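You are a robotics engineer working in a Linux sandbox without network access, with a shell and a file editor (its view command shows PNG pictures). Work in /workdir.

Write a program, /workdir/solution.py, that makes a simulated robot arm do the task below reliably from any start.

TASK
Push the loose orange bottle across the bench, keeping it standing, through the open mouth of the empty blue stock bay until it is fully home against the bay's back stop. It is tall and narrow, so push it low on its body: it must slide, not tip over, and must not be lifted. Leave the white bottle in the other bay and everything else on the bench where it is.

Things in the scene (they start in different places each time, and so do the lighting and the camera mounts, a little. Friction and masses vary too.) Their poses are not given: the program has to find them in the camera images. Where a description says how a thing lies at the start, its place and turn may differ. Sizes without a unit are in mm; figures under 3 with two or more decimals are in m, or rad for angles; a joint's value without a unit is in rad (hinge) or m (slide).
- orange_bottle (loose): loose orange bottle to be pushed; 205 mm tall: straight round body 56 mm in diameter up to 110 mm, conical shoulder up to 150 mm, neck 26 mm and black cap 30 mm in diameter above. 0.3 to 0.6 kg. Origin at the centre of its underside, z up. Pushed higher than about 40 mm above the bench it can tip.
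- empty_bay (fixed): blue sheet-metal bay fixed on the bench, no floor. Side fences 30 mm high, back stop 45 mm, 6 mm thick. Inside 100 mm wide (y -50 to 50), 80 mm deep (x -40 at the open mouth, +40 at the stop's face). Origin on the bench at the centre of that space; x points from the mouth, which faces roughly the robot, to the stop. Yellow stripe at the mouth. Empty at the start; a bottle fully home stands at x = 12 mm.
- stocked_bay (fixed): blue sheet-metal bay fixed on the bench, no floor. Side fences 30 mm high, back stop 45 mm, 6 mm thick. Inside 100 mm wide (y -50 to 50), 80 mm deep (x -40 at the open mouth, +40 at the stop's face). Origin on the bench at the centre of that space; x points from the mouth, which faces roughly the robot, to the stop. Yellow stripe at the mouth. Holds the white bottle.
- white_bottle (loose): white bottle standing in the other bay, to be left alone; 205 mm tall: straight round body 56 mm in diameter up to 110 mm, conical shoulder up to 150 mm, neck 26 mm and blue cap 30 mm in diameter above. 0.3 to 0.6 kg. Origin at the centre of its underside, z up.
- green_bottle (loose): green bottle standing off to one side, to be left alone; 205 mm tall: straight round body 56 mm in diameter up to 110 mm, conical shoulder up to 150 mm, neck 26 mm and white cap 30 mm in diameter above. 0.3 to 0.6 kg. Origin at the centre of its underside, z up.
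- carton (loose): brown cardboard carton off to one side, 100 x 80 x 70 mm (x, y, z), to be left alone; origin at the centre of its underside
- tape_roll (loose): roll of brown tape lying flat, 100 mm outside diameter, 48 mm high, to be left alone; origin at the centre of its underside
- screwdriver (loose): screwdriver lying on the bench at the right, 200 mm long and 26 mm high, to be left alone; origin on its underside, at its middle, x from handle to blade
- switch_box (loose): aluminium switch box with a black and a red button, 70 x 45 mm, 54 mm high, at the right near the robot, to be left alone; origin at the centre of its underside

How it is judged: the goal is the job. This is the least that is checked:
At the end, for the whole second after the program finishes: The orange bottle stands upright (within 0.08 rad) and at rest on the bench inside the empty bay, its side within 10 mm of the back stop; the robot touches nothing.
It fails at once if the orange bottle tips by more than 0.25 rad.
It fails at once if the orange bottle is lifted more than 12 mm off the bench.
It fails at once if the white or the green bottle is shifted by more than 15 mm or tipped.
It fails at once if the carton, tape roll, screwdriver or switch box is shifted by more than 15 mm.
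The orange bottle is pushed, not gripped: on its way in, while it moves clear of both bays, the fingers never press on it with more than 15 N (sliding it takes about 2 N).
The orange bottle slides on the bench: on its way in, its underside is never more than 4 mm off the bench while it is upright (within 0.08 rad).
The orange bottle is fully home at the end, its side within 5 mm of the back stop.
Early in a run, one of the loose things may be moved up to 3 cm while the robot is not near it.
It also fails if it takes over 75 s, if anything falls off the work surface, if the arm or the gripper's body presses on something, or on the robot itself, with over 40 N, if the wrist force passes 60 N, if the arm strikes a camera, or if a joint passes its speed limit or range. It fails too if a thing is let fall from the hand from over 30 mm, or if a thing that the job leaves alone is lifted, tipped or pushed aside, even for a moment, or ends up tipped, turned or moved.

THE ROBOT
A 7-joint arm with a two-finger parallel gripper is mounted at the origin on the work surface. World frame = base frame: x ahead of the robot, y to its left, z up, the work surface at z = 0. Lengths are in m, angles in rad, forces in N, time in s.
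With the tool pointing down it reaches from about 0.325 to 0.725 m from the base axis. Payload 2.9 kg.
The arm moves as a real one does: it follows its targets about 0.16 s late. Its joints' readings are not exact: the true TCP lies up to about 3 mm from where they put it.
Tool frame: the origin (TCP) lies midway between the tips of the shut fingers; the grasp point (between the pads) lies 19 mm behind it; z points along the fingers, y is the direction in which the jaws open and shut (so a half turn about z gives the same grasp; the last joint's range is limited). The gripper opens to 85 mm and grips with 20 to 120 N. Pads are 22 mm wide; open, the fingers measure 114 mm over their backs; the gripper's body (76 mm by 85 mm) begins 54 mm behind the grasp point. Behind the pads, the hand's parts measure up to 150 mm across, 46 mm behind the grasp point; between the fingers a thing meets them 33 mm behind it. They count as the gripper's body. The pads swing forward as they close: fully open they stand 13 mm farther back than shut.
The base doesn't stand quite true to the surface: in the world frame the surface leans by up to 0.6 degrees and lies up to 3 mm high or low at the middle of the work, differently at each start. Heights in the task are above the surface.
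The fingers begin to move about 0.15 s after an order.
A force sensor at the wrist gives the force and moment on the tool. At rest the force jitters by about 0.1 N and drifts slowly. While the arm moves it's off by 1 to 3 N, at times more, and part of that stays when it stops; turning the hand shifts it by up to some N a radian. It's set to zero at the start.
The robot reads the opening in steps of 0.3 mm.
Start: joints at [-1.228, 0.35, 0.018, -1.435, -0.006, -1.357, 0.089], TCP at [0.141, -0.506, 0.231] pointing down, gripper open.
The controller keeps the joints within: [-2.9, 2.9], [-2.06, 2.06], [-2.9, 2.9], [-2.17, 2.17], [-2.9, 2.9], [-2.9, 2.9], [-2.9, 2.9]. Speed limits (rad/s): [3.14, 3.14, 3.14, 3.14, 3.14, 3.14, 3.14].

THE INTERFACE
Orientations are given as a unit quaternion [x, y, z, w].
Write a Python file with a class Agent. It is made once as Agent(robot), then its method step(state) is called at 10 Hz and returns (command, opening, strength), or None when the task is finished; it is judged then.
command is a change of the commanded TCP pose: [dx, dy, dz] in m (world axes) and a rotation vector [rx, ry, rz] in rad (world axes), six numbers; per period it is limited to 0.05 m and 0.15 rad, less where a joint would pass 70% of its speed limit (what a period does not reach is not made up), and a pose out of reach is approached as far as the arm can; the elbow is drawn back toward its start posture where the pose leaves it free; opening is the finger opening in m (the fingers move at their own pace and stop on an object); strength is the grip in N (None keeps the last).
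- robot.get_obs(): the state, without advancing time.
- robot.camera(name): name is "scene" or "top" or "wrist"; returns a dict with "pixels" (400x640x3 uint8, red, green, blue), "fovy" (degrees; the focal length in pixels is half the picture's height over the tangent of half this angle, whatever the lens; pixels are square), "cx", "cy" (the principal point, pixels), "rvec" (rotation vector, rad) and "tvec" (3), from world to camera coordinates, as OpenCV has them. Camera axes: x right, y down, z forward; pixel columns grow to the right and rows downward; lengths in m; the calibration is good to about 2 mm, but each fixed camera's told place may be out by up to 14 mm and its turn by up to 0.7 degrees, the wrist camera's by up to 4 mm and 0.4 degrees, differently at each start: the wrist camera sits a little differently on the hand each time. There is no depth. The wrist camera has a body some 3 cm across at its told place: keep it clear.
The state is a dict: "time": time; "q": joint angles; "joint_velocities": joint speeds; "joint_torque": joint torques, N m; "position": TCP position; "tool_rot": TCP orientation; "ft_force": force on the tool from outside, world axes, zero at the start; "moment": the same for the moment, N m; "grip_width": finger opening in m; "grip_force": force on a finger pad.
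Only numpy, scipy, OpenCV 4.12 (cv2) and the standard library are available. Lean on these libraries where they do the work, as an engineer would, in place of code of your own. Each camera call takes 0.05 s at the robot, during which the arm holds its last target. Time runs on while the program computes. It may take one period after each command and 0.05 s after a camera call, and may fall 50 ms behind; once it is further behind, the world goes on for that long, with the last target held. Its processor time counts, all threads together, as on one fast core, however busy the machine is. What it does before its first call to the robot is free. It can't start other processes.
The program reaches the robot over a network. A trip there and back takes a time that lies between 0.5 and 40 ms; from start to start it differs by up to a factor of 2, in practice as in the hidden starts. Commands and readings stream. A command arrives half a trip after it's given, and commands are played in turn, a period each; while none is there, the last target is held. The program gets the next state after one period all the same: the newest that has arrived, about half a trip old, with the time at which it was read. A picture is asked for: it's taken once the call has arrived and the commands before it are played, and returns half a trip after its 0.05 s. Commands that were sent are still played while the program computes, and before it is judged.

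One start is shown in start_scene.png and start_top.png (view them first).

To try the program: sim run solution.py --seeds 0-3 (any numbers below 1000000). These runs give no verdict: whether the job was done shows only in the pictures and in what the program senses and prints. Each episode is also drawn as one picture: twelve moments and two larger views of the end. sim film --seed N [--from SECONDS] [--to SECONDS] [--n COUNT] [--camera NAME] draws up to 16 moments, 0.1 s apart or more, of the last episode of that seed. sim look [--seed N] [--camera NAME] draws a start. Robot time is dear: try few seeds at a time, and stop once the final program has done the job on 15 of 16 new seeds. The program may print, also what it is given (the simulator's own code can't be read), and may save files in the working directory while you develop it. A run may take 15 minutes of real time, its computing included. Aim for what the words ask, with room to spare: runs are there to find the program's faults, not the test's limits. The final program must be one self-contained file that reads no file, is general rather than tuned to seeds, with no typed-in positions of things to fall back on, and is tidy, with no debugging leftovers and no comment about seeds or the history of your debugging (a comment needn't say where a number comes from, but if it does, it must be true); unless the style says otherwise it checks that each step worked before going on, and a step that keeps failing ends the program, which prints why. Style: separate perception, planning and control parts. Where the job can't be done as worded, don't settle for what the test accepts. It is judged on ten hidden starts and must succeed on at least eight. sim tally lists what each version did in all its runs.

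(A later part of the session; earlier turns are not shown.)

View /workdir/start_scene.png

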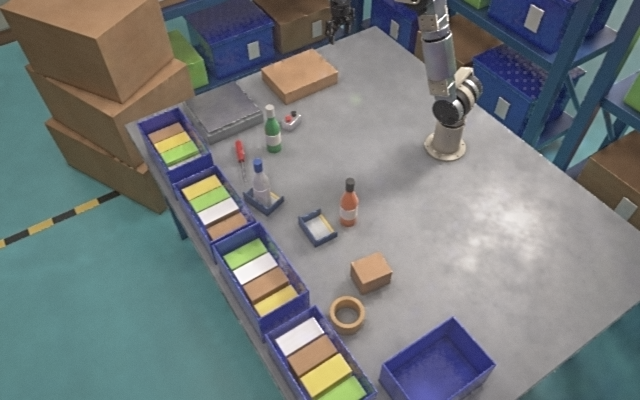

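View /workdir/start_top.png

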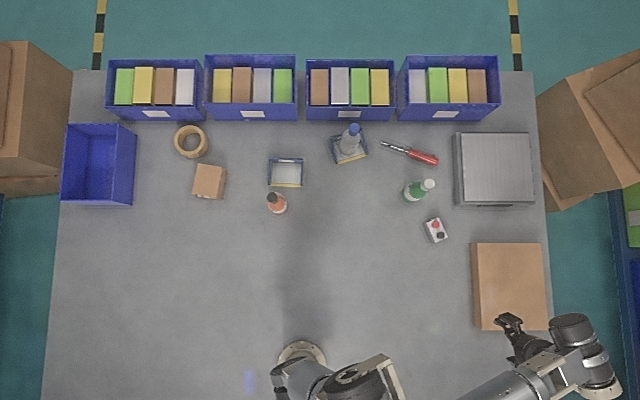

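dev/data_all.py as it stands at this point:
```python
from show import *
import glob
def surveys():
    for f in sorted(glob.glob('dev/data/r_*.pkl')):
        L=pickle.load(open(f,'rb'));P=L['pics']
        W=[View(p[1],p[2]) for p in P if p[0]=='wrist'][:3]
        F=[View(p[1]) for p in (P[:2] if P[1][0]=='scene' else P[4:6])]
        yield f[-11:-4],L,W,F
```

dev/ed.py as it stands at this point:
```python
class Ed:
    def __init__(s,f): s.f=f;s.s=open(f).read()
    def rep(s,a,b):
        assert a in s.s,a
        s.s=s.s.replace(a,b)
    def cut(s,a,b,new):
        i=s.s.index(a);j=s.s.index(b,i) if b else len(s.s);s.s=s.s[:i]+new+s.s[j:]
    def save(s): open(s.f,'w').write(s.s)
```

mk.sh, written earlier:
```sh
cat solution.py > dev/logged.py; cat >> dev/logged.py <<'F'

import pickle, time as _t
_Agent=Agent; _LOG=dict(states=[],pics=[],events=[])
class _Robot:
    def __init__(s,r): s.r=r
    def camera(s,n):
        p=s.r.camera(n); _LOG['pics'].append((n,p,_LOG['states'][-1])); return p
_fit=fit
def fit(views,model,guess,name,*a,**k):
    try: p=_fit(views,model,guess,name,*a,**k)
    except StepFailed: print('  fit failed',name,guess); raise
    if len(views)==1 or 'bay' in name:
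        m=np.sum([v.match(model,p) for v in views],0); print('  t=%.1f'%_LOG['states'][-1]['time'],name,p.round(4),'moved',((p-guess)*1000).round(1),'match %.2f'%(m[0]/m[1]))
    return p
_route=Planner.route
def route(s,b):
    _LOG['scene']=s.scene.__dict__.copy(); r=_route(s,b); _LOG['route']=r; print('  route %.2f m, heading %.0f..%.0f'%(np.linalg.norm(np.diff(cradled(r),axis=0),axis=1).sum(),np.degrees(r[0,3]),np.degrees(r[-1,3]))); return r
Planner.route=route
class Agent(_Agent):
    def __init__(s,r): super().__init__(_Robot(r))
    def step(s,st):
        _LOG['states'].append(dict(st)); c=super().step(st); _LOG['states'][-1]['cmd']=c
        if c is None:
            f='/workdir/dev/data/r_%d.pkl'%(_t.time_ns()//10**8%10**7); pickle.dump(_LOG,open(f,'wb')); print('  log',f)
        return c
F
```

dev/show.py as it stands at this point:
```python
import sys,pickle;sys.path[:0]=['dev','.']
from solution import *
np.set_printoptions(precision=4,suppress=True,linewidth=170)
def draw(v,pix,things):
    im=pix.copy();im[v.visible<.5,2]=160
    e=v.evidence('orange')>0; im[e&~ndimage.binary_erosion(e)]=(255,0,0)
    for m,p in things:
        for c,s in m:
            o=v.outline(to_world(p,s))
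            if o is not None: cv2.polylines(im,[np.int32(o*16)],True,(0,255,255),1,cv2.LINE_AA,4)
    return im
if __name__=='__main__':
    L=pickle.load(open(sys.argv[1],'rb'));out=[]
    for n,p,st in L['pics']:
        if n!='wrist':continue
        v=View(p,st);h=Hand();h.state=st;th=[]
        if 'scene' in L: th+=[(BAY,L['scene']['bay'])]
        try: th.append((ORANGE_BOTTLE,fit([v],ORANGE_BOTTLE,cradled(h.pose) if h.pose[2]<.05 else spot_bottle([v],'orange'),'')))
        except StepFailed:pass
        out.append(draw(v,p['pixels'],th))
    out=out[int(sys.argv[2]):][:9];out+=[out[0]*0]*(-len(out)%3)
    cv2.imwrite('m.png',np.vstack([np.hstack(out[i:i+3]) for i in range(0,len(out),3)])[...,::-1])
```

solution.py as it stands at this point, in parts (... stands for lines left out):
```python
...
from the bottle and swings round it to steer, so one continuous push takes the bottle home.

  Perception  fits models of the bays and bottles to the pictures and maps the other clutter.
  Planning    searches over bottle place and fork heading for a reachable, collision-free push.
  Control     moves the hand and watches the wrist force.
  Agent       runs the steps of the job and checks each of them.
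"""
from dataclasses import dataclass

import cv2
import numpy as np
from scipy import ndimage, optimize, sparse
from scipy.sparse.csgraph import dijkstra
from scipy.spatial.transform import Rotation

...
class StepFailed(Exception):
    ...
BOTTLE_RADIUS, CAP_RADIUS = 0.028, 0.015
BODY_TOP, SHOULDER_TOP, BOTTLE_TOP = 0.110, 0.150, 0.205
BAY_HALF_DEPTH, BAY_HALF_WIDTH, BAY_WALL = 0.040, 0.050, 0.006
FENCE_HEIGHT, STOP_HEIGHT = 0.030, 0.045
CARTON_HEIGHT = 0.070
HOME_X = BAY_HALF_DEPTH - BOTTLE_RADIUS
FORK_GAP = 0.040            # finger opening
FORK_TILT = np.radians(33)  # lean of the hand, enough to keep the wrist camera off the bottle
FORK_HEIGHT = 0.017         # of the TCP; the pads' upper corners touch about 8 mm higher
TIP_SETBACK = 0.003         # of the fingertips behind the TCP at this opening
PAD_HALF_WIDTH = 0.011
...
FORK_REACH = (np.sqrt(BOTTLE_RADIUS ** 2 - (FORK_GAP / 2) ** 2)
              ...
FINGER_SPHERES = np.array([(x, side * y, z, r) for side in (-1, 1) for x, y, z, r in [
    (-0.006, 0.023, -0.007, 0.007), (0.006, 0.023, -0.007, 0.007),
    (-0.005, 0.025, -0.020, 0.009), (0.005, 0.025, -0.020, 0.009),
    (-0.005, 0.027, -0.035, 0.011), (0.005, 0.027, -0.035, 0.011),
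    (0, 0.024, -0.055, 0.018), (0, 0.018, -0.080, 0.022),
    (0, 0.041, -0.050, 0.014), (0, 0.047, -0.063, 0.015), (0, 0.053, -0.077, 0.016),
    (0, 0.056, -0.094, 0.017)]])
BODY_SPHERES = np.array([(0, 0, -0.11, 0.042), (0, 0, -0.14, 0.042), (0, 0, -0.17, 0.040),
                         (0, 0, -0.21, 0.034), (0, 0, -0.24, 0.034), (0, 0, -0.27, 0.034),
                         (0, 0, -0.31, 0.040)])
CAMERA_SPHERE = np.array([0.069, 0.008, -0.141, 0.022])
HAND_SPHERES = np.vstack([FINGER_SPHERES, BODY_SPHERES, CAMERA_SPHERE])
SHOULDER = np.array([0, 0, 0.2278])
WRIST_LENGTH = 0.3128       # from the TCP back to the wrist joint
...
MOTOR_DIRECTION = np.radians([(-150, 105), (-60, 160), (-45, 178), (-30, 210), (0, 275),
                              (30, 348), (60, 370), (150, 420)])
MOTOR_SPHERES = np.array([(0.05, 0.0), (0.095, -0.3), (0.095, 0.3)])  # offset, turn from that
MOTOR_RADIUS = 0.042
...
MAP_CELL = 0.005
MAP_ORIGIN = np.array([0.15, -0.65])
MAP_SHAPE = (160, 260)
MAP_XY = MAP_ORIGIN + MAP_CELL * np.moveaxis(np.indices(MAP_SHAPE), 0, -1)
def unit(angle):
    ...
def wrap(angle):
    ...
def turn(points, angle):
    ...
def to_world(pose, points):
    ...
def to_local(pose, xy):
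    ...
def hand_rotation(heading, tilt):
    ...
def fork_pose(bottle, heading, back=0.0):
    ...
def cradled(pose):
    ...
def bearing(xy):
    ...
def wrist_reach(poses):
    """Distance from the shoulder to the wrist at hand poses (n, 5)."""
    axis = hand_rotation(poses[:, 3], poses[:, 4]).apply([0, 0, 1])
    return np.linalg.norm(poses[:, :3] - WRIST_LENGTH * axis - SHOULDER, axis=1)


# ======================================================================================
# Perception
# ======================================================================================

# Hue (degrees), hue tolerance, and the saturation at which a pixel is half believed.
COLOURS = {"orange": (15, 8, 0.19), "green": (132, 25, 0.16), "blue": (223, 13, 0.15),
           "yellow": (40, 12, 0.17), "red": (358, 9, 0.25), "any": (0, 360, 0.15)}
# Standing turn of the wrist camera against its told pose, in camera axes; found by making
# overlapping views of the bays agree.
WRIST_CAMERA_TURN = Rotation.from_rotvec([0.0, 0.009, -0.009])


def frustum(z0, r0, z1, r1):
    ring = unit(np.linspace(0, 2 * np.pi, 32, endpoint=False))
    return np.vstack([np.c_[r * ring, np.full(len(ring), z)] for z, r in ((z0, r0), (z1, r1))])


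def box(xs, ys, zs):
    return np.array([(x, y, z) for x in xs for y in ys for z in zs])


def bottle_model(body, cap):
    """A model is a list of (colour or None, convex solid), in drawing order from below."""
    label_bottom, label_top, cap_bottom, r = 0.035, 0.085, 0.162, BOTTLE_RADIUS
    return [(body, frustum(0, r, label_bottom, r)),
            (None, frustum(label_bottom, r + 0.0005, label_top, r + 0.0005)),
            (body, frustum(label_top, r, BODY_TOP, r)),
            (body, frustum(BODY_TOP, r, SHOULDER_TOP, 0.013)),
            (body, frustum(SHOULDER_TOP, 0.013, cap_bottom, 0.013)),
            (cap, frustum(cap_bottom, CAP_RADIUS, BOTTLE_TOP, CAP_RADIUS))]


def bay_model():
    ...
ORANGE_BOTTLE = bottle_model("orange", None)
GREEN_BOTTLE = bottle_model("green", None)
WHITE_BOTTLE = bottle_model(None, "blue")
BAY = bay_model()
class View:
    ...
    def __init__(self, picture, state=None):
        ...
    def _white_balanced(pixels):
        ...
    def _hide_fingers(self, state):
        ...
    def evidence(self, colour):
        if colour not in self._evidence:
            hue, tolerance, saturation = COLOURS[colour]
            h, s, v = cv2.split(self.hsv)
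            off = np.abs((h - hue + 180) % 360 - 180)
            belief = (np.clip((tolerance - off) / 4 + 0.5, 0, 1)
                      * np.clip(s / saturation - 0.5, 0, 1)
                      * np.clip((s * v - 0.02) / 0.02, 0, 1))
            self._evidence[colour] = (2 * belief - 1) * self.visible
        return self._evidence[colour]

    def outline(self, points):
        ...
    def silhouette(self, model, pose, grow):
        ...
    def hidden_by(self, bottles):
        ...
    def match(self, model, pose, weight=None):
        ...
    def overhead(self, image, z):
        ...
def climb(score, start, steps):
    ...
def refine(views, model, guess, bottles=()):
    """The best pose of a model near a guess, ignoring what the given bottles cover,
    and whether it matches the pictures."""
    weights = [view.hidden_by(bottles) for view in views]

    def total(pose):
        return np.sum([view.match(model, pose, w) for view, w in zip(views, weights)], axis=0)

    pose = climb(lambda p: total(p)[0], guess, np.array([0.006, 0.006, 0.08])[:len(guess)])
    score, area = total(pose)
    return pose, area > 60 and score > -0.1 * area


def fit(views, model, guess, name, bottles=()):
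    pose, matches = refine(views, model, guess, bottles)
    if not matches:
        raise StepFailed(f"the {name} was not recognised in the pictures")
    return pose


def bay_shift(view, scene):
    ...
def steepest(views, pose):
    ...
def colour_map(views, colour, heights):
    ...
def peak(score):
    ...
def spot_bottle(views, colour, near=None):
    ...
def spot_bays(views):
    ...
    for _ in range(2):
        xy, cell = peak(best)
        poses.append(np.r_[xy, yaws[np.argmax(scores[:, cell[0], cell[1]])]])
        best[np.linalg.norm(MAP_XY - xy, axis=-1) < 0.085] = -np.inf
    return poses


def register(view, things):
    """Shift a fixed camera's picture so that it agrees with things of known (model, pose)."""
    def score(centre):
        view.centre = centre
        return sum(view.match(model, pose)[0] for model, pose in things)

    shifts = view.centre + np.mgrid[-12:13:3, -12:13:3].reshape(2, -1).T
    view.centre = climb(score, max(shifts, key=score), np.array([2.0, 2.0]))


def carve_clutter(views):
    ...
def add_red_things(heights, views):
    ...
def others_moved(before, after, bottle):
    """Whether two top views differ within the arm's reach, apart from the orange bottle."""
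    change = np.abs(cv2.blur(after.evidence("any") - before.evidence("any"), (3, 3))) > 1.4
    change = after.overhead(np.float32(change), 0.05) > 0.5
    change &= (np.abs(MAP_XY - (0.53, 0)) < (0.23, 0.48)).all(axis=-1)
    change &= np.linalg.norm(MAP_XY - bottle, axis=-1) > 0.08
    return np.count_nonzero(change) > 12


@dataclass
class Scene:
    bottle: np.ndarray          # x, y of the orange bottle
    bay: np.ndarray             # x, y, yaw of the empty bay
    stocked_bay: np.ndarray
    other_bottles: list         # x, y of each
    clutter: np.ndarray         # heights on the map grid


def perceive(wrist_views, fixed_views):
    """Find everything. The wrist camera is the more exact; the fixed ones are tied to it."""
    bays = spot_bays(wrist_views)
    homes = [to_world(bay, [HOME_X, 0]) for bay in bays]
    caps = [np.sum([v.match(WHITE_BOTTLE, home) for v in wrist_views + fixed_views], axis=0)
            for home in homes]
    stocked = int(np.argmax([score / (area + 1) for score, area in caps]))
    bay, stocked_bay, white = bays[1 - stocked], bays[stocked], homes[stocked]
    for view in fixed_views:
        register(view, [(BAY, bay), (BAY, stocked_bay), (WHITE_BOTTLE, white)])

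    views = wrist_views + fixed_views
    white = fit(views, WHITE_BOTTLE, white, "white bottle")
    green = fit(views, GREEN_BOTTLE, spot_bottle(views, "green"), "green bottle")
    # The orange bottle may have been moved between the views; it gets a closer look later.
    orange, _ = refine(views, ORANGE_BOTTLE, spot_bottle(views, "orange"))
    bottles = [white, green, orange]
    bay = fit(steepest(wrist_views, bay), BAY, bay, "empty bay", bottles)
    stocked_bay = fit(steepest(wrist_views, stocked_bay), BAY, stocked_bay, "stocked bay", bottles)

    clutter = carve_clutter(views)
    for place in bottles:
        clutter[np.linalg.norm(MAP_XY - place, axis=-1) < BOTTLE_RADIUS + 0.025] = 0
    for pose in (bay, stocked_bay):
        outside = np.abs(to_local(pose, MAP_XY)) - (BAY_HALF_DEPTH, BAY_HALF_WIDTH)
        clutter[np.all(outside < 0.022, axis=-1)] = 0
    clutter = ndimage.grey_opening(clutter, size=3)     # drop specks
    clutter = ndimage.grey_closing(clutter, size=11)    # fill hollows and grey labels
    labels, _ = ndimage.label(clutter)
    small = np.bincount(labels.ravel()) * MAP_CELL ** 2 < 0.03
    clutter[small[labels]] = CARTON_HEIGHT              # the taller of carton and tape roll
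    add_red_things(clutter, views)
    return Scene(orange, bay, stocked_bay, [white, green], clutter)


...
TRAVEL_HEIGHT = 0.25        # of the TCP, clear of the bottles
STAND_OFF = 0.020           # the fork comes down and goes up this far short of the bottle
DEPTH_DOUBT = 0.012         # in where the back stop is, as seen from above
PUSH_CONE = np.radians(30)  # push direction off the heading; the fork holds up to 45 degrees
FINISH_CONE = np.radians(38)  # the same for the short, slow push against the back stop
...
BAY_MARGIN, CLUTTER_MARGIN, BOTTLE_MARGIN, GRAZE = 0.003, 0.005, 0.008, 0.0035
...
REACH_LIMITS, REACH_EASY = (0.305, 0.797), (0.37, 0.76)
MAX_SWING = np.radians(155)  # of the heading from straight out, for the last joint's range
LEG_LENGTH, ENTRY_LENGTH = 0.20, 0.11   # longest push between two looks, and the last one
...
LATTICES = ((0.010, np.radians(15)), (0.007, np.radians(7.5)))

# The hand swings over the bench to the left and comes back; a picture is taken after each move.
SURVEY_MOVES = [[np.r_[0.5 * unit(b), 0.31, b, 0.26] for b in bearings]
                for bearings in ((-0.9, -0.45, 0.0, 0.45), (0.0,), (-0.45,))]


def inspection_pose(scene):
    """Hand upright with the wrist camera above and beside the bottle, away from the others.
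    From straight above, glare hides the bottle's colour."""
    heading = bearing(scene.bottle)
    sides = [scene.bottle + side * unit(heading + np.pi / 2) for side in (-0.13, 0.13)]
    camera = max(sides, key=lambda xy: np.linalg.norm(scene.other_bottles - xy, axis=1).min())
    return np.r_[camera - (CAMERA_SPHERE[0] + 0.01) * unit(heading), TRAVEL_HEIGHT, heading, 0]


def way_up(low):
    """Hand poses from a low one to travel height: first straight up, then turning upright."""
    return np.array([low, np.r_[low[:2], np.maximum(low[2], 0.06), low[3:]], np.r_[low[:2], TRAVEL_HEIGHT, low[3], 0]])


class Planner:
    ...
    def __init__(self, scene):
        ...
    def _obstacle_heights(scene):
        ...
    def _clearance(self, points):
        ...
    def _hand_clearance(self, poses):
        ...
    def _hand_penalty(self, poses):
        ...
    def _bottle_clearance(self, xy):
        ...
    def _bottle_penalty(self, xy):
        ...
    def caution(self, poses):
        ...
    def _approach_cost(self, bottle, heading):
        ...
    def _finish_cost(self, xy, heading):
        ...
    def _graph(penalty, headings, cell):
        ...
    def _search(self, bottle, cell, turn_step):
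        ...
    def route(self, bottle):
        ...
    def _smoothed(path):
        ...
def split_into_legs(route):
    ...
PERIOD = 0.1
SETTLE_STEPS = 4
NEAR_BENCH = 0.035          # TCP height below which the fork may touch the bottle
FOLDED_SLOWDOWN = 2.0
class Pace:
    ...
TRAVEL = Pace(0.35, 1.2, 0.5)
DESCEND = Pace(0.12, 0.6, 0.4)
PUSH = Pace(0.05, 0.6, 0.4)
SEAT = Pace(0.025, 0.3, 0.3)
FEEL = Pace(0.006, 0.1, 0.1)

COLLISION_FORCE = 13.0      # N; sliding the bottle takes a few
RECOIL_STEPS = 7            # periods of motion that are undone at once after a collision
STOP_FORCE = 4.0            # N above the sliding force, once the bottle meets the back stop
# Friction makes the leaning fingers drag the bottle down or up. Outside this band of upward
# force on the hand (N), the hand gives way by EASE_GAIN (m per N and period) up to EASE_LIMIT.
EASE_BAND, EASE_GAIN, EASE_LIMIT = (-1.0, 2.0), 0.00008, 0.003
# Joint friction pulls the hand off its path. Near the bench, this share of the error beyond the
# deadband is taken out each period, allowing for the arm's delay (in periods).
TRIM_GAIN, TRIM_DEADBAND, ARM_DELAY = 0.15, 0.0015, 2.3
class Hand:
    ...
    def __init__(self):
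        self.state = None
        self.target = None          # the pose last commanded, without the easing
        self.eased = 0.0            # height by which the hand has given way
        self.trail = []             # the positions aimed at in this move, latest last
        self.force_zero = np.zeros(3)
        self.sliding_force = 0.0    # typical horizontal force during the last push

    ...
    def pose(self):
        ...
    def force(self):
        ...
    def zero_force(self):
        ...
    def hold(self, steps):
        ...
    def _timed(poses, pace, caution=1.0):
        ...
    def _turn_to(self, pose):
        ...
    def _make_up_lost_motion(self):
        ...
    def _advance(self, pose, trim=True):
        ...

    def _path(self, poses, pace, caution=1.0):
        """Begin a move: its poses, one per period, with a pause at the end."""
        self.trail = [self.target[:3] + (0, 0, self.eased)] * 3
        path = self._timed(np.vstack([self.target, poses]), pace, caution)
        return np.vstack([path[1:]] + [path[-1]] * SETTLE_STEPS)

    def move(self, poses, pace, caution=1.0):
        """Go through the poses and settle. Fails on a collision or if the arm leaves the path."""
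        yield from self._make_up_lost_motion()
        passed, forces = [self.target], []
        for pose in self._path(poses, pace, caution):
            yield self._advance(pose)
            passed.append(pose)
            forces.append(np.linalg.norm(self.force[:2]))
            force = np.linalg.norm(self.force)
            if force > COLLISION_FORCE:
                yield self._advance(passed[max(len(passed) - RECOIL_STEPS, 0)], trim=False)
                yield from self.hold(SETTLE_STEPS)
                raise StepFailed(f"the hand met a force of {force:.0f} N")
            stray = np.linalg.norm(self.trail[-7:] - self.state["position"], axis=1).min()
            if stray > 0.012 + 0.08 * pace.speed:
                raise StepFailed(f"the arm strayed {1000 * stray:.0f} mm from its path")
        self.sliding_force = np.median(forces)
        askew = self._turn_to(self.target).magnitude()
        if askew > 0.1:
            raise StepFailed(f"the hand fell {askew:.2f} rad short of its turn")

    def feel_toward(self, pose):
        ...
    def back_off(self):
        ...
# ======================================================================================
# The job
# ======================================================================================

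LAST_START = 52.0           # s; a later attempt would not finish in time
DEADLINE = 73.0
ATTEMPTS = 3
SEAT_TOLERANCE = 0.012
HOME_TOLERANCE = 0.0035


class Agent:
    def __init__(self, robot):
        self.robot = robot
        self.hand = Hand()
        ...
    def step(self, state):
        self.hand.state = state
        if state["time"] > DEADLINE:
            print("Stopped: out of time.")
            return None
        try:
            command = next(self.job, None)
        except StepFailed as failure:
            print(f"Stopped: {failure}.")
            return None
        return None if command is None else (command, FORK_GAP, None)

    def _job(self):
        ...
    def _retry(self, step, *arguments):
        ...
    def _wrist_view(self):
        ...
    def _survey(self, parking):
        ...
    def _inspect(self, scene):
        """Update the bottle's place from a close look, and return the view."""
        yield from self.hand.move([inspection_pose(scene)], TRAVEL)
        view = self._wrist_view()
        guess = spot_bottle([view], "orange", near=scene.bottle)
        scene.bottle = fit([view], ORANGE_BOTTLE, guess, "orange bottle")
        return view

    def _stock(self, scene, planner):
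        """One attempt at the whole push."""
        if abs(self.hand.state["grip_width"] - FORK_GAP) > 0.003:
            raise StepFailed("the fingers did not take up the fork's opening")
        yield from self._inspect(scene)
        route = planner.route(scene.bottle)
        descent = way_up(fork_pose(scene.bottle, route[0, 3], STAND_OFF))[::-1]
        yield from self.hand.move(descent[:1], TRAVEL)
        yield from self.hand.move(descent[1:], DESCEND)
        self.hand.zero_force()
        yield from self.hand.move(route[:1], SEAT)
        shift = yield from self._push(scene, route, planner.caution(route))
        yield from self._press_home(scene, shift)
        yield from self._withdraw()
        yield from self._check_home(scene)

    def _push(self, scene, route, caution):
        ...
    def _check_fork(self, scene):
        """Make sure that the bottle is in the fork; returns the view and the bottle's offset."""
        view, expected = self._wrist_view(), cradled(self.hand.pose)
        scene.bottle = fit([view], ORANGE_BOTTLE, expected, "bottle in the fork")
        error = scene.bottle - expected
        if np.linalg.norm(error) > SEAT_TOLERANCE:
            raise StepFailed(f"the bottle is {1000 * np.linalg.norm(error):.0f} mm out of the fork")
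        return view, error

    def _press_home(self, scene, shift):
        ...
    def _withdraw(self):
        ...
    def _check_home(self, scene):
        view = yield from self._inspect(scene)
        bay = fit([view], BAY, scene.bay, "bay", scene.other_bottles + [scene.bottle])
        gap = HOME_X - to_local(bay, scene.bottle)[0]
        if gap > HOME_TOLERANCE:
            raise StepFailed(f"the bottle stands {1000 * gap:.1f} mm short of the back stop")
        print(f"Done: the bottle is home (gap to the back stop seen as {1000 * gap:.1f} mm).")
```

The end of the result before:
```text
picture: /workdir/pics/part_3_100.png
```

```bash
cd /workdir && cat > dev/t22.py <<'F'
from data_all import *
for f,L,W,F in surveys():
    S=[s for s in L['states'] if s['position'][2]<.035]
    if not S: continue
    g=np.array([s['grip_force'] for s in S]);k=g.argmax()
    print(f,g[max(k-3,0):k+14].round(1),'w %.4f'%S[k]['grip_width'])
out=[]
for f,ks in (('2225589',(6,7,8,9,10)),('2225502',(10,))):
    L=pickle.load(open(f'dev/data/r_{f}.pkl','rb'))
    for k in ks:
        n,p,st=L['pics'][k];v=View(p,st);h=Hand();h.state=st
        b=refine([v],ORANGE_BOTTLE,cradled(h.pose) if h.pose[2]<.05 else spot_bottle([v],'orange'))[0]
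        m=v.silhouette([x for x in ORANGE_BOTTLE if x[0]][1:],b,0)&(v.visible>0)
        print(f,k,np.percentile(v.hsv[m],[10,30,50,70,90],axis=0).T.round(2).tolist())
        out.append(draw(v,p['pixels'],[(ORANGE_BOTTLE,b)]))
cv2.imwrite('m.png',np.vstack([np.hstack(out[i:i+3]) for i in range(0,len(out),3)])[...,::-1])
F
python3 dev/t22.py
```

View /workdir/m.png

```text
2202474 [ 7.3  8.8 10.2 10.6 10.   9.8  9.4  6.8  3.5  1.9  0.6  1.9  1.3  1.3  1.2  1.1  1.1] w 0.0401
2208087 [1.2 2.1 3.1 4.  3.8 2.8 2.  0.5 0.  0.  0.  0.  0.  0.  0.  0.  0. ] w 0.0401
2209219 [1.9 3.  3.8 3.9 3.6 1.7 0.4 0.  0.  0.  0.  0.  0.  0.  0.  0.  0. ] w 0.0401
2210058 [1.6 2.4 3.2 3.2 3.2 3.1 2.3 0.1 0.  0.  0.  0.  0.  0.  0.  0.  0. ] w 0.0401
2211359 [0.4 0.6 0.9 1.9 1.6 1.5 1.3 1.1 1.  0.5 0.8 0.9 1.1 1.5 1.7 1.8 1.7] w 0.0401
2215182 [2.3 3.4 4.6 5.4 4.8 1.7 0.1 0.  0.  0.  0.  0.  0.  0.  0.  0.  0. ] w 0.0401
2216392 [3.2 4.  4.9 5.8 3.1 0.  0.  0.  0.  0.  0.  0.  0.  0.  0.  0.  0. ] w 0.0401
2219732 [0.9 2.3 2.7 3.3 3.2 3.1 3.1 0.9 1.6 1.7 1.2 1.6 2.3 2.6 2.1 2.6 2.6] w 0.0401
2221888 [2.1 2.7 3.3 3.6 3.1 2.6 2.2 0.2 0.  0.  0.  0.  0.  0.  0.  0.  0. ] w 0.0401
2222562 [1.1 2.1 3.3 4.4 4.3 2.4 0.9 0.  0.  0.  0.  0.  0.  0.  0.  0.  0. ] w 0.0401
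2223447 [1.6 2.2 3.  3.5 3.2 2.9 2.7 2.7 1.6 0.  0.  0.  0.  0.  0.  0.  0. ] w 0.0401
2225502 [1.4 2.4 3.4 3.7 3.2 1.9 0.3 0.  0.  0.  0.  0.  0.  0.  0.  0.  0. ] w 0.0401
2225589 [1.5 2.1 2.9 3.5 3.3 2.4 1.5 0.  0.  0.  0.  0.  0.  0.  0.  0.  0. ] w 0.0401
2225624 [3.9 4.2 4.6 5.3 4.7 2.6 0.2 0.  0.  0.  0.  0.  0.  0.  0.  0.  0. ] w 0.0401
2225800 [ 0.8  4.2 13.9 17.1  6.   5.6  5.6  5.6  5.3  5.5  5.4  5.4  5.4  5.4  5.5  5.5  5.5] w 0.0401
2225589 6 [[14.95, 18.33, 19.43, 20.3, 22.57], [0.04, 0.13, 0.37, 0.44, 0.49], [0.25, 0.45, 0.49, 0.55, 0.67]]
2225589 7 [[17.89, 19.77, 20.89, 21.93, 22.81], [0.22, 0.41, 0.48, 0.54, 0.6], [0.52, 0.55, 0.58, 0.6, 0.63]]
2225589 8 [[18.97, 21.28, 22.56, 23.18, 23.68], [0.26, 0.46, 0.53, 0.56, 0.59], [0.6, 0.65, 0.7, 0.74, 0.79]]
2225589 9 [[18.74, 21.52, 22.71, 23.2, 23.68], [0.28, 0.48, 0.54, 0.56, 0.58], [0.59, 0.72, 0.75, 0.77, 0.8]]
2225589 10 [[19.91, 21.76, 22.71, 23.34, 23.97], [0.31, 0.47, 0.53, 0.56, 0.58], [0.58, 0.69, 0.75, 0.81, 0.83]]
2225502 10 [[7.83, 13.47, 15.21, 18.83, 283.16], [0.02, 0.14, 0.31, 0.44, 0.51], [0.18, 0.34, 0.39, 0.43, 0.59]]
```

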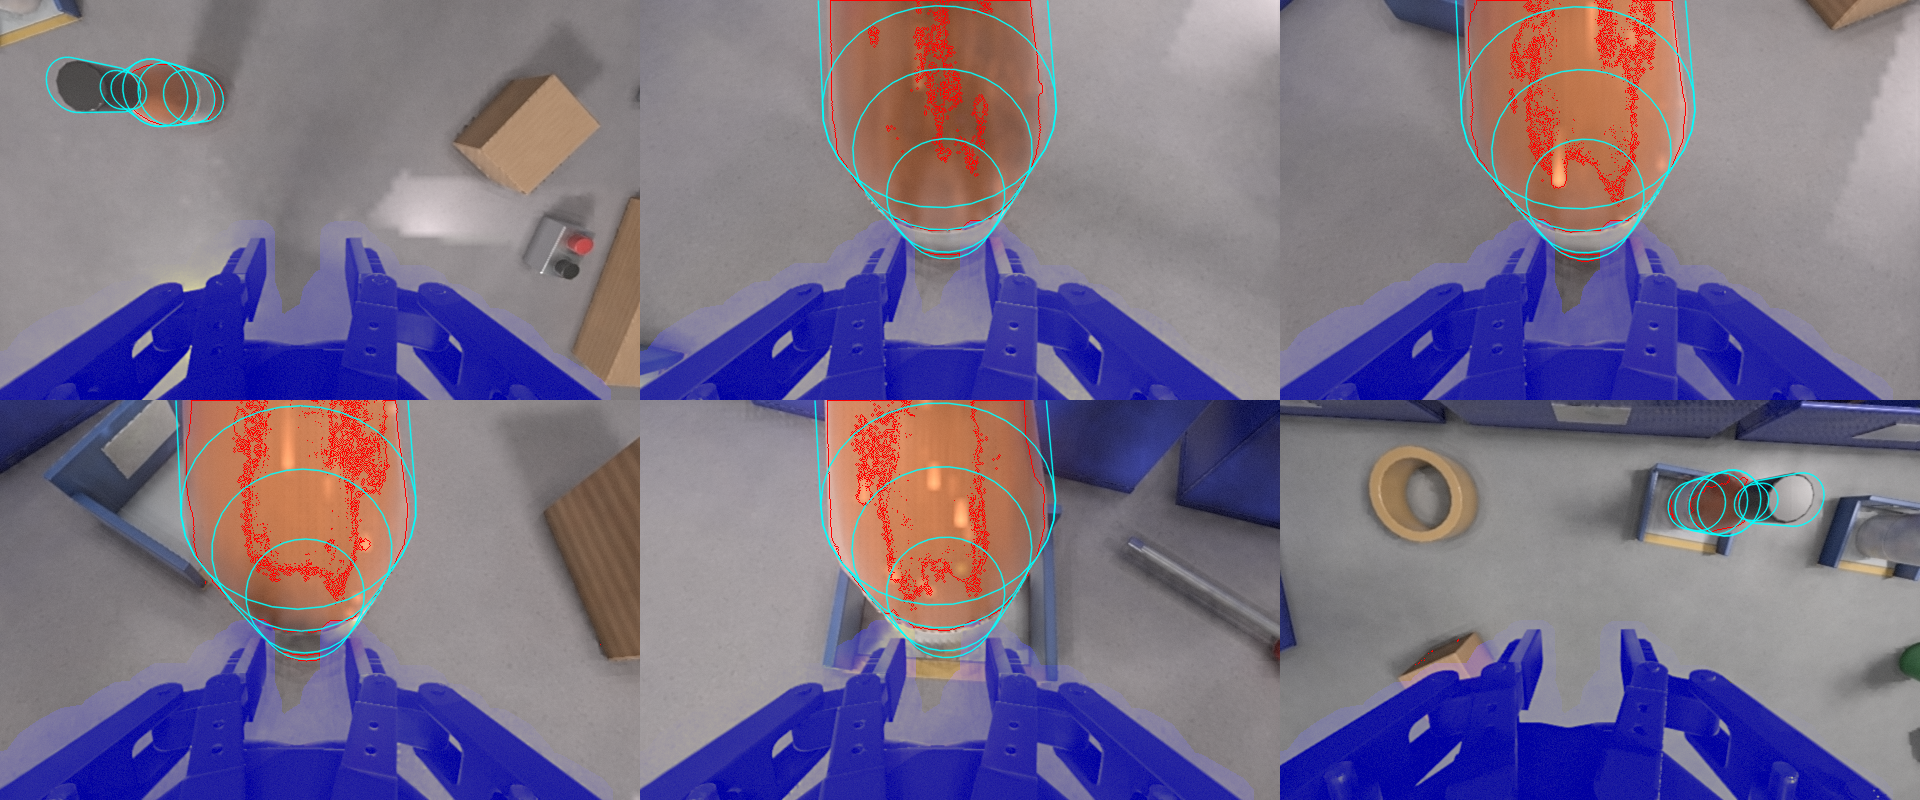

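```bash
cd /workdir && cp solution.py dev/v_before_bayfix.py && cat > dev/e30.py <<'F'
import sys;sys.path[:0]=['dev']
from ed import Ed
e=Ed('solution.py')
e.rep('from dataclasses import dataclass\n','from dataclasses import dataclass, replace\n')
e.cut('# Hue (degrees), hue tolerance','# Standing turn','''@dataclass(frozen=True, order=True)
class Colour:
    hue: float          # degrees
    tolerance: float    # degrees
    saturation: float   # at which a pixel is half believed


ORANGE, YELLOW, RED = Colour(15, 8, 0.19), Colour(40, 12, 0.17), Colour(358, 9, 0.25)
GREEN, BLUE, ANY_COLOUR = Colour(132, 25, 0.16), Colour(223, 13, 0.15), Colour(0, 360, 0.15)
''')
for c in ('orange','green','blue','yellow','red'): e.s=e.s.replace('"%s"'%c,c.upper())
e.s=e.s.replace('"any"','ANY_COLOUR')
e.rep('''            hue, tolerance, saturation = COLOURS[colour]
''','')
e.rep('(h - hue + 180)','(h - colour.hue + 180)')
e.rep('np.clip((tolerance - off)','np.clip((colour.tolerance - off)')
e.rep('np.clip(s / saturation','np.clip(s / colour.saturation')
e.rep('''def register(view''','''def tell_bays_apart(views, bays):
    """The empty bay and the stocked one. The white bottle hides the walls behind it."""
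    def walls_showing(bay):
        home = to_world(bay, [HOME_X, 0])
        score, area = np.sum([v.match(BAY, bay, 1 - v.hidden_by([home])) for v in views], axis=0)
        return score / (area + 1)

    stocked, empty = sorted(bays, key=walls_showing)
    if walls_showing(empty) - walls_showing(stocked) < 0.3:
        raise StepFailed("the empty bay could not be told from the stocked one")
    return empty, stocked


def bottle_colour(views, place):
    """The orange bottle's colour under the present lighting."""
    wide = replace(ORANGE, tolerance=2 * ORANGE.tolerance)
    hues = np.concatenate([v.hsv[v.silhouette(ORANGE_BOTTLE, place, 0) & (v.evidence(wide) > 0), 0]
                           for v in views])
    if len(hues) < 100:
        raise StepFailed("the orange bottle was not found")
    return replace(ORANGE, hue=float(np.median(hues)))


def register(view''')
e.rep('''    bottle: np.ndarray          # x, y of the orange bottle
''','''    bottle: np.ndarray          # x, y of the orange bottle
    bottle_colour: Colour
''')
e.cut('    bays = spot_bays(wrist_views)','    for view in fixed_views:','''    bay, stocked_bay = tell_bays_apart(wrist_views, spot_bays(wrist_views))
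    white = fit(wrist_views, WHITE_BOTTLE, to_world(stocked_bay, [HOME_X, 0]), "white bottle")
''')
e.rep('return Scene(orange, bay,','return Scene(orange, bottle_colour(views, orange), bay,')
e.rep('''def bottle_model(body, cap):''','''def bottle_model(body, cap=None):''')
e.rep('bottle_model(ORANGE, None)','bottle_model(ORANGE)');e.rep('bottle_model(GREEN, None)','bottle_model(GREEN)')
e.rep('''spot_bottle([view], ORANGE, near=scene.bottle)
        scene.bottle = fit([view], ORANGE_BOTTLE, guess,''','''spot_bottle([view], scene.bottle_colour, near=scene.bottle)
        scene.bottle = fit([view], bottle_model(scene.bottle_colour), guess,''')
e.rep('fit([view], ORANGE_BOTTLE, expected,','fit([view], bottle_model(scene.bottle_colour), expected,')
e.rep('''    return np.array([low, np.r_[low[:2], np.maximum(low[2], 0.06), low[3:]], np.r_[low[:2], TRAVEL_HEIGHT, low[3], 0]])''',
'''    return np.array([low, np.r_[low[:2], max(low[2], 0.06), low[3:]],
                     np.r_[low[:2], TRAVEL_HEIGHT, low[3], 0]])''')
# wedge release
e.rep('''STOP_FORCE = 4.0 ''','''WEDGE_FORCE = 1.5           # N left on a pad after that: the bottle is stuck between the fingers
WEDGE_RELEASE = 0.006       # extra opening that frees it
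STOP_FORCE = 4.0 ''')
e.rep('''        self.target = None          # the''','''        self.opening = FORK_GAP
        self.target = None          # the''')
e.rep('''                yield self._advance(passed[max(len(passed) - RECOIL_STEPS, 0)], trim=False)
                yield from self.hold(SETTLE_STEPS)
''','''                yield from self._recoil(passed[max(len(passed) - RECOIL_STEPS, 0)])
''')
e.rep('''    def move(self, poses''','''    def _recoil(self, pose):
        """Go back to an earlier pose, and let go of a bottle that has wedged in the fork."""
        yield self._advance(pose, trim=False)
        yield from self.hold(SETTLE_STEPS)
        if self.state["grip_force"] > WEDGE_FORCE:
            self.opening = FORK_GAP + WEDGE_RELEASE
            yield from self.hold(SETTLE_STEPS)

    def move(self, poses''')
e.rep('(command, FORK_GAP, None)','(command, self.hand.opening, None)')
e.rep('''        if abs(self.hand.state["grip_width"] - FORK_GAP) > 0.003:
            raise StepFailed("the fingers did not take up the fork's opening")
        yield from self._inspect(scene)
''','''        self.hand.opening = FORK_GAP
        yield from self._inspect(scene)
        if abs(self.hand.state["grip_width"] - FORK_GAP) > 0.003:
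            raise StepFailed("the fingers did not take up the fork's opening")
''')
e.rep('''        gap = HOME_X - to_local(bay, scene.bottle)[0]
''','''        depth, side = to_local(bay, scene.bottle)
        gap = HOME_X - depth
        if max(abs(depth), abs(side)) > BAY_HALF_DEPTH:
            raise StepFailed("the bottle is not in the bay")
''')
e.save()
F
python3 dev/e30.py; sed -i "s/evidence('orange')/evidence(ORANGE)/; s/,'orange')/,ORANGE)/" dev/show.py; awk 'length>100{print FNR": "length}' solution.py
cat > dev/t23.py <<'F'
from data_all import *
import time
def r(V,m,p): a=np.sum([v.match(m,p) for v in V],0); return a[0]/a[1]
for f,L,W,F in surveys():
    t=time.process_time();sc=perceive(W,F);t=time.process_time()-t;V=W+F
    old=L.get('scene',{}).get('bay',sc.bay)
    s=ndimage.gaussian_filter(colour_map(V,ORANGE,(0.005, 0.02, 0.09, 0.10, 0.115, 0.13)),2.4);xy,_=peak(s)
    o='%s %.1fs dbay %s white %s %.2f hue %.1f spot %.2f/%.2f |'%(f,t,((sc.bay-old)*1000).round(),(to_local(sc.stocked_bay,sc.other_bottles[0])*1000).round(),r(V,WHITE_BOTTLE,sc.other_bottles[0]),sc.bottle_colour.hue,s.max(),s[np.linalg.norm(MAP_XY-xy,axis=-1)>.1].max())
    M=bottle_model(sc.bottle_colour)
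    for n,p,st in [p for p in L['pics'] if p[0]=='wrist'][3:]:
        v=View(p,st);h=Hand();h.state=st;low=h.pose[2]<.05
        if st['position'][2]>.28: continue
        g=cradled(h.pose) if low else spot_bottle([v],sc.bottle_colour)
        b=refine([v],M,g)[0];b0=refine([v],ORANGE_BOTTLE,g)[0]
        o+=' %s%.2f>%.2f(%.0f)'%('' if low else 'I',r([v],ORANGE_BOTTLE,b0),r([v],M,b),1000*np.linalg.norm(b-b0))
    print(o)
F
python3 dev/t23.py
```

```text
447: 101
977: 101
2201148 2.7s dbay [0. 0. 0.] white [ 7. -3.] 0.68 hue 18.1 spot 0.56/0.09 | I-0.53>-0.53(0) I-0.31>-0.27(0) I-0.32>-0.31(0)
2202474 2.5s dbay [ 0. -3. 10.] white [ 7. -3.] 0.68 hue 18.1 spot 0.56/0.09 | I0.72>0.73(0) 0.86>0.90(0) 0.86>0.88(0) I0.73>0.70(1) 0.88>0.88(0) 0.87>0.87(0) I0.70>0.66(0) 0.85>0.84(0) 0.84>0.84(0)
2208087 2.6s dbay [-2. -4.  9.] white [14. -8.] 0.72 hue 15.2 spot 0.61/0.10 | I0.67>0.67(0) 0.80>0.80(0) 0.86>0.86(0) 0.88>0.88(0) 0.94>0.94(0) I0.82>0.81(0)
2209219 2.6s dbay [ 2. -3. 13.] white [9. 6.] 0.74 hue 15.5 spot 0.62/0.12 | I0.81>0.81(0) 0.87>0.87(0) 0.90>0.90(0) 0.85>0.85(0) 0.90>0.90(0) I0.80>0.80(0)
2210058 2.9s dbay [-1. -4. -0.] white [11. -0.] 0.94 hue 17.3 spot 0.61/0.08 | I0.77>0.78(0) 0.86>0.85(0) 0.91>0.92(0) 0.90>0.90(0) I0.62>0.61(0)
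2211359 2.8s dbay [ 0. -3. 26.] white [11.  1.] 0.93 hue 20.2 spot 0.56/0.10 | I0.72>0.82(0) 0.76>0.80(0) 0.79>0.80(0) I0.65>0.82(0) I0.64>0.82(1)
2211703 2.7s dbay [-1. -3.  9.] white [ 11. -12.] 0.87 hue 15.3 spot 0.62/0.10 | I0.83>0.83(0) I0.84>0.84(0) I0.84>0.84(0)
2212031 3.1s dbay [-0. -3. 33.] white [12.  9.] 0.80 hue 20.4 spot 0.53/0.06 | I0.74>0.82(0) I0.74>0.82(0) I0.74>0.82(0)
2215182 3.2s dbay [ 0. -3. 26.] white [11.  1.] 0.93 hue 20.2 spot 0.56/0.10 | I0.72>0.82(0) 0.75>0.79(0) 0.79>0.80(0) 0.73>0.85(2) 0.76>0.87(0) I0.63>0.74(0)
2216392 2.8s dbay [-0. -3. 33.] white [12.  9.] 0.80 hue 20.4 spot 0.53/0.06 | I0.74>0.82(0) 0.69>0.84(0) 0.71>0.79(0) 0.54>0.82(1) I0.66>0.77(0)
2218937 3.0s dbay [0. 0. 0.] white [ 11. -12.] 0.87 hue 15.3 spot 0.62/0.10 | I0.84>0.84(0) I0.85>0.85(0) I0.84>0.84(0)
2219732 2.7s dbay [0. 0. 0.] white [10.  5.] 0.84 hue 19.6 spot 0.62/0.07 | I0.78>0.78(0) 0.78>0.74(0) 0.61>0.82(1) 0.44>0.82(0) I0.70>0.69(1)
2221888 2.9s dbay [0. 0. 0.] white [ 11. -12.] 0.87 hue 15.3 spot 0.62/0.10 | I0.84>0.84(0) 0.89>0.88(0) 0.96>0.96(0) 0.94>0.94(0) I0.80>0.80(0)
2222562 3.0s dbay [0. 0. 0.] white [  9. -13.] 0.66 hue 19.6 spot 0.60/0.11 | I0.79>0.68(0) 0.78>0.81(0) 0.85>0.95(1) 0.67>0.95(1) I0.67>0.56(0)
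2223447 2.8s dbay [0. 0. 8.] white [13. -4.] 0.79 hue 18.8 spot 0.52/0.11 | I0.79>0.79(0) 0.94>0.96(0) 0.94>0.95(0) 0.93>0.96(0) 0.93>0.94(0) I0.69>0.65(1)
2225502 2.6s dbay [0. 0. 0.] white [11. -8.] 0.93 hue 17.3 spot 0.63/0.07 | I0.66>0.65(0) 0.81>0.81(0) 0.80>0.80(0) 0.79>0.78(0) I0.31>0.20(2)
2225589 2.4s dbay [0. 0. 0.] white [9. 0.] 0.76 hue 19.1 spot 0.57/0.10 | I0.75>0.77(0) 0.56>0.82(0) 0.21>0.83(0) 0.18>0.85(0) 0.14>0.79(0) I0.53>0.47(0)
2225624 2.3s dbay [0. 0. 0.] white [8. 9.] 0.93 hue 16.5 spot 0.66/0.09 | I0.76>0.76(0) 0.76>0.76(0) 0.81>0.80(0) 0.87>0.86(0) I0.79>0.78(0)
2225800 2.5s dbay [  72.  242. -615.] white [ 9. 12.] 0.84 hue 18.2 spot 0.60/0.08 | I0.80>0.80(0) 0.85>0.83(0) 0.88>0.90(0) I0.58>0.63(1) -0.07>-0.02(2) I0.21>0.23(1)
```

```bash
cd /workdir && cat > dev/e31.py <<'F'
import sys;sys.path[:0]=['dev']
from ed import Ed
e=Ed('solution.py')
e.rep('''    """The orange bottle's colour under the present lighting."""''','''    """Orange, widened toward the hue that the bottle shows under the present lighting."""''')
e.rep('''    return replace(ORANGE, hue=float(np.median(hues)))''','''    shift = (float(np.median(hues)) - ORANGE.hue) / 2
    return replace(ORANGE, hue=ORANGE.hue + shift, tolerance=ORANGE.tolerance + abs(shift))''')
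e.rep('''    and whether it matches the pictures."""''','''    and how well it matches the pictures (-1 to 1)."""''')
e.rep('return pose, area > 60 and score > -0.1 * area','return pose, score / area if area > 60 else -1.0')
e.rep('''    pose, matches = refine(views, model, guess, bottles)
    if not matches:''','''    pose, match = refine(views, model, guess, bottles)
    if match < -0.1:''')
e.cut('def inspection_pose(scene)','def way_up','''def inspection_poses(scene):
    """Hand upright with the wrist camera above and to either side of the bottle, first the side
    away from the other bottles. From straight above, glare hides the bottle's colour."""
    heading = bearing(scene.bottle)
    cameras = [scene.bottle + side * unit(heading + np.pi / 2) for side in (-0.13, 0.13)]
    cameras.sort(key=lambda xy: -np.linalg.norm(scene.other_bottles - xy, axis=1).min())
    return [np.r_[camera - (CAMERA_SPHERE[0] + 0.01) * unit(heading), TRAVEL_HEIGHT, heading, 0]
            for camera in cameras]


''')
e.cut('''        yield from self.hand.move([inspection_pose''','    def _stock','''        for pose in inspection_poses(scene):
            yield from self.hand.move([pose], TRAVEL)
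            view = self._wrist_view()
            guess = spot_bottle([view], scene.bottle_colour, near=scene.bottle)
            place, match = refine([view], bottle_model(scene.bottle_colour), guess)
            if match > CLEAR_MATCH:
                scene.bottle = place
                return view
        raise StepFailed("the orange bottle was not seen clearly from either side")

''')
e.rep('''SEAT_TOLERANCE = 0.012
''','''CLEAR_MATCH = 0.25
SEAT_TOLERANCE = 0.012
''')
e.rep('''        scene.bottle = fit([view], bottle_model(scene.bottle_colour), expected, "bottle in the fork")''','''        model = bottle_model(scene.bottle_colour)
        scene.bottle = fit([view], model, expected, "bottle in the fork")''')
e.save()
F
python3 dev/e31.py; awk 'length>100{print FNR": "$0}' solution.py; OMP_NUM_THREADS=1 python3 dev/t23.py | cut -c1-200 | tail -8
```

```text
448:     change = np.abs(cv2.blur(after.evidence(ANY_COLOUR) - before.evidence(ANY_COLOUR), (3, 3))) > 1.4
2219732 2.3s dbay [0. 0. 0.] white [10.  5.] 0.84 hue 17.3 spot 0.62/0.07 | I0.78>0.78(0) 0.78>0.79(0) 0.61>0.84(1) 0.44>0.82(0) I0.70>0.72(0)
2221888 2.4s dbay [0. 0. 0.] white [ 11. -12.] 0.87 hue 15.1 spot 0.62/0.10 | I0.84>0.84(0) 0.89>0.89(0) 0.96>0.96(0) 0.94>0.94(0) I0.80>0.80(0)
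2222562 2.5s dbay [0. 0. 0.] white [  9. -13.] 0.66 hue 17.3 spot 0.60/0.11 | I0.79>0.79(1) 0.78>0.85(0) 0.85>0.97(0) 0.67>0.96(1) I0.67>0.68(0)
2223447 2.4s dbay [0. 0. 8.] white [13. -4.] 0.79 hue 16.9 spot 0.52/0.11 | I0.79>0.79(0) 0.94>0.96(0) 0.94>0.95(0) 0.93>0.96(0) 0.93>0.94(0) I0.69>0.69(0)
2225502 2.7s dbay [0. 0. 0.] white [11. -8.] 0.93 hue 16.1 spot 0.63/0.07 | I0.66>0.66(0) 0.81>0.81(0) 0.80>0.80(0) 0.79>0.79(0) I0.31>0.31(0)
2225589 2.8s dbay [0. 0. 0.] white [9. 0.] 0.76 hue 17.1 spot 0.57/0.10 | I0.75>0.77(0) 0.56>0.82(0) 0.21>0.84(0) 0.18>0.86(0) 0.14>0.80(0) I0.53>0.55(0)
2225624 2.6s dbay [0. 0. 0.] white [8. 9.] 0.93 hue 15.8 spot 0.66/0.09 | I0.76>0.76(0) 0.76>0.77(0) 0.81>0.81(0) 0.87>0.87(0) I0.79>0.79(0)
2225800 2.2s dbay [  72.  242. -615.] white [ 9. 12.] 0.84 hue 16.6 spot 0.60/0.08 | I0.80>0.80(0) 0.85>0.85(0) 0.88>0.90(0) I0.58>0.63(1) -0.07>-0.02(2) I0.21>0.23(1)
```

```bash
cd /workdir && python3 - <<'F'
import sys;sys.path[:0]=['dev']
from ed import Ed
e=Ed('solution.py')
e.rep('''    change = np.abs(cv2.blur(after.evidence(ANY_COLOUR) - before.evidence(ANY_COLOUR), (3, 3))) > 1.4
    change = after.overhead(np.float32(change), 0.05) > 0.5
''','''    difference = cv2.blur(after.evidence(ANY_COLOUR) - before.evidence(ANY_COLOUR), (3, 3))
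    change = after.overhead(np.float32(np.abs(difference) > 1.4), 0.05) > 0.5
''')
e.save()
F
sh dev/mk.sh; sim run dev/logged.py --seeds 100 | tee dev/out.txt
```

```text
seed 100: ran (40.6 s, 2.17 s of it while the program computed)
  peaks (forces smoothed over 0.04 s; joint_speed as a share of its limit): {'wrist_N': 11.42, 'joint_speed': 0.44}
  printed:
      route 0.26 m, heading 60..-15
    Done: the bottle is home (gap to the back stop seen as -1.4 mm).
      outside bay: max force 3.2 pad 1.1; z 0.0142..0.0205
      path error max 8.0
      log /workdir/dev/data/r_2230461.pkl
seed 100 drawn, picture: /workdir/pics/film_28_100.png
1 run
```

View /workdir/pics/film_28_100.png

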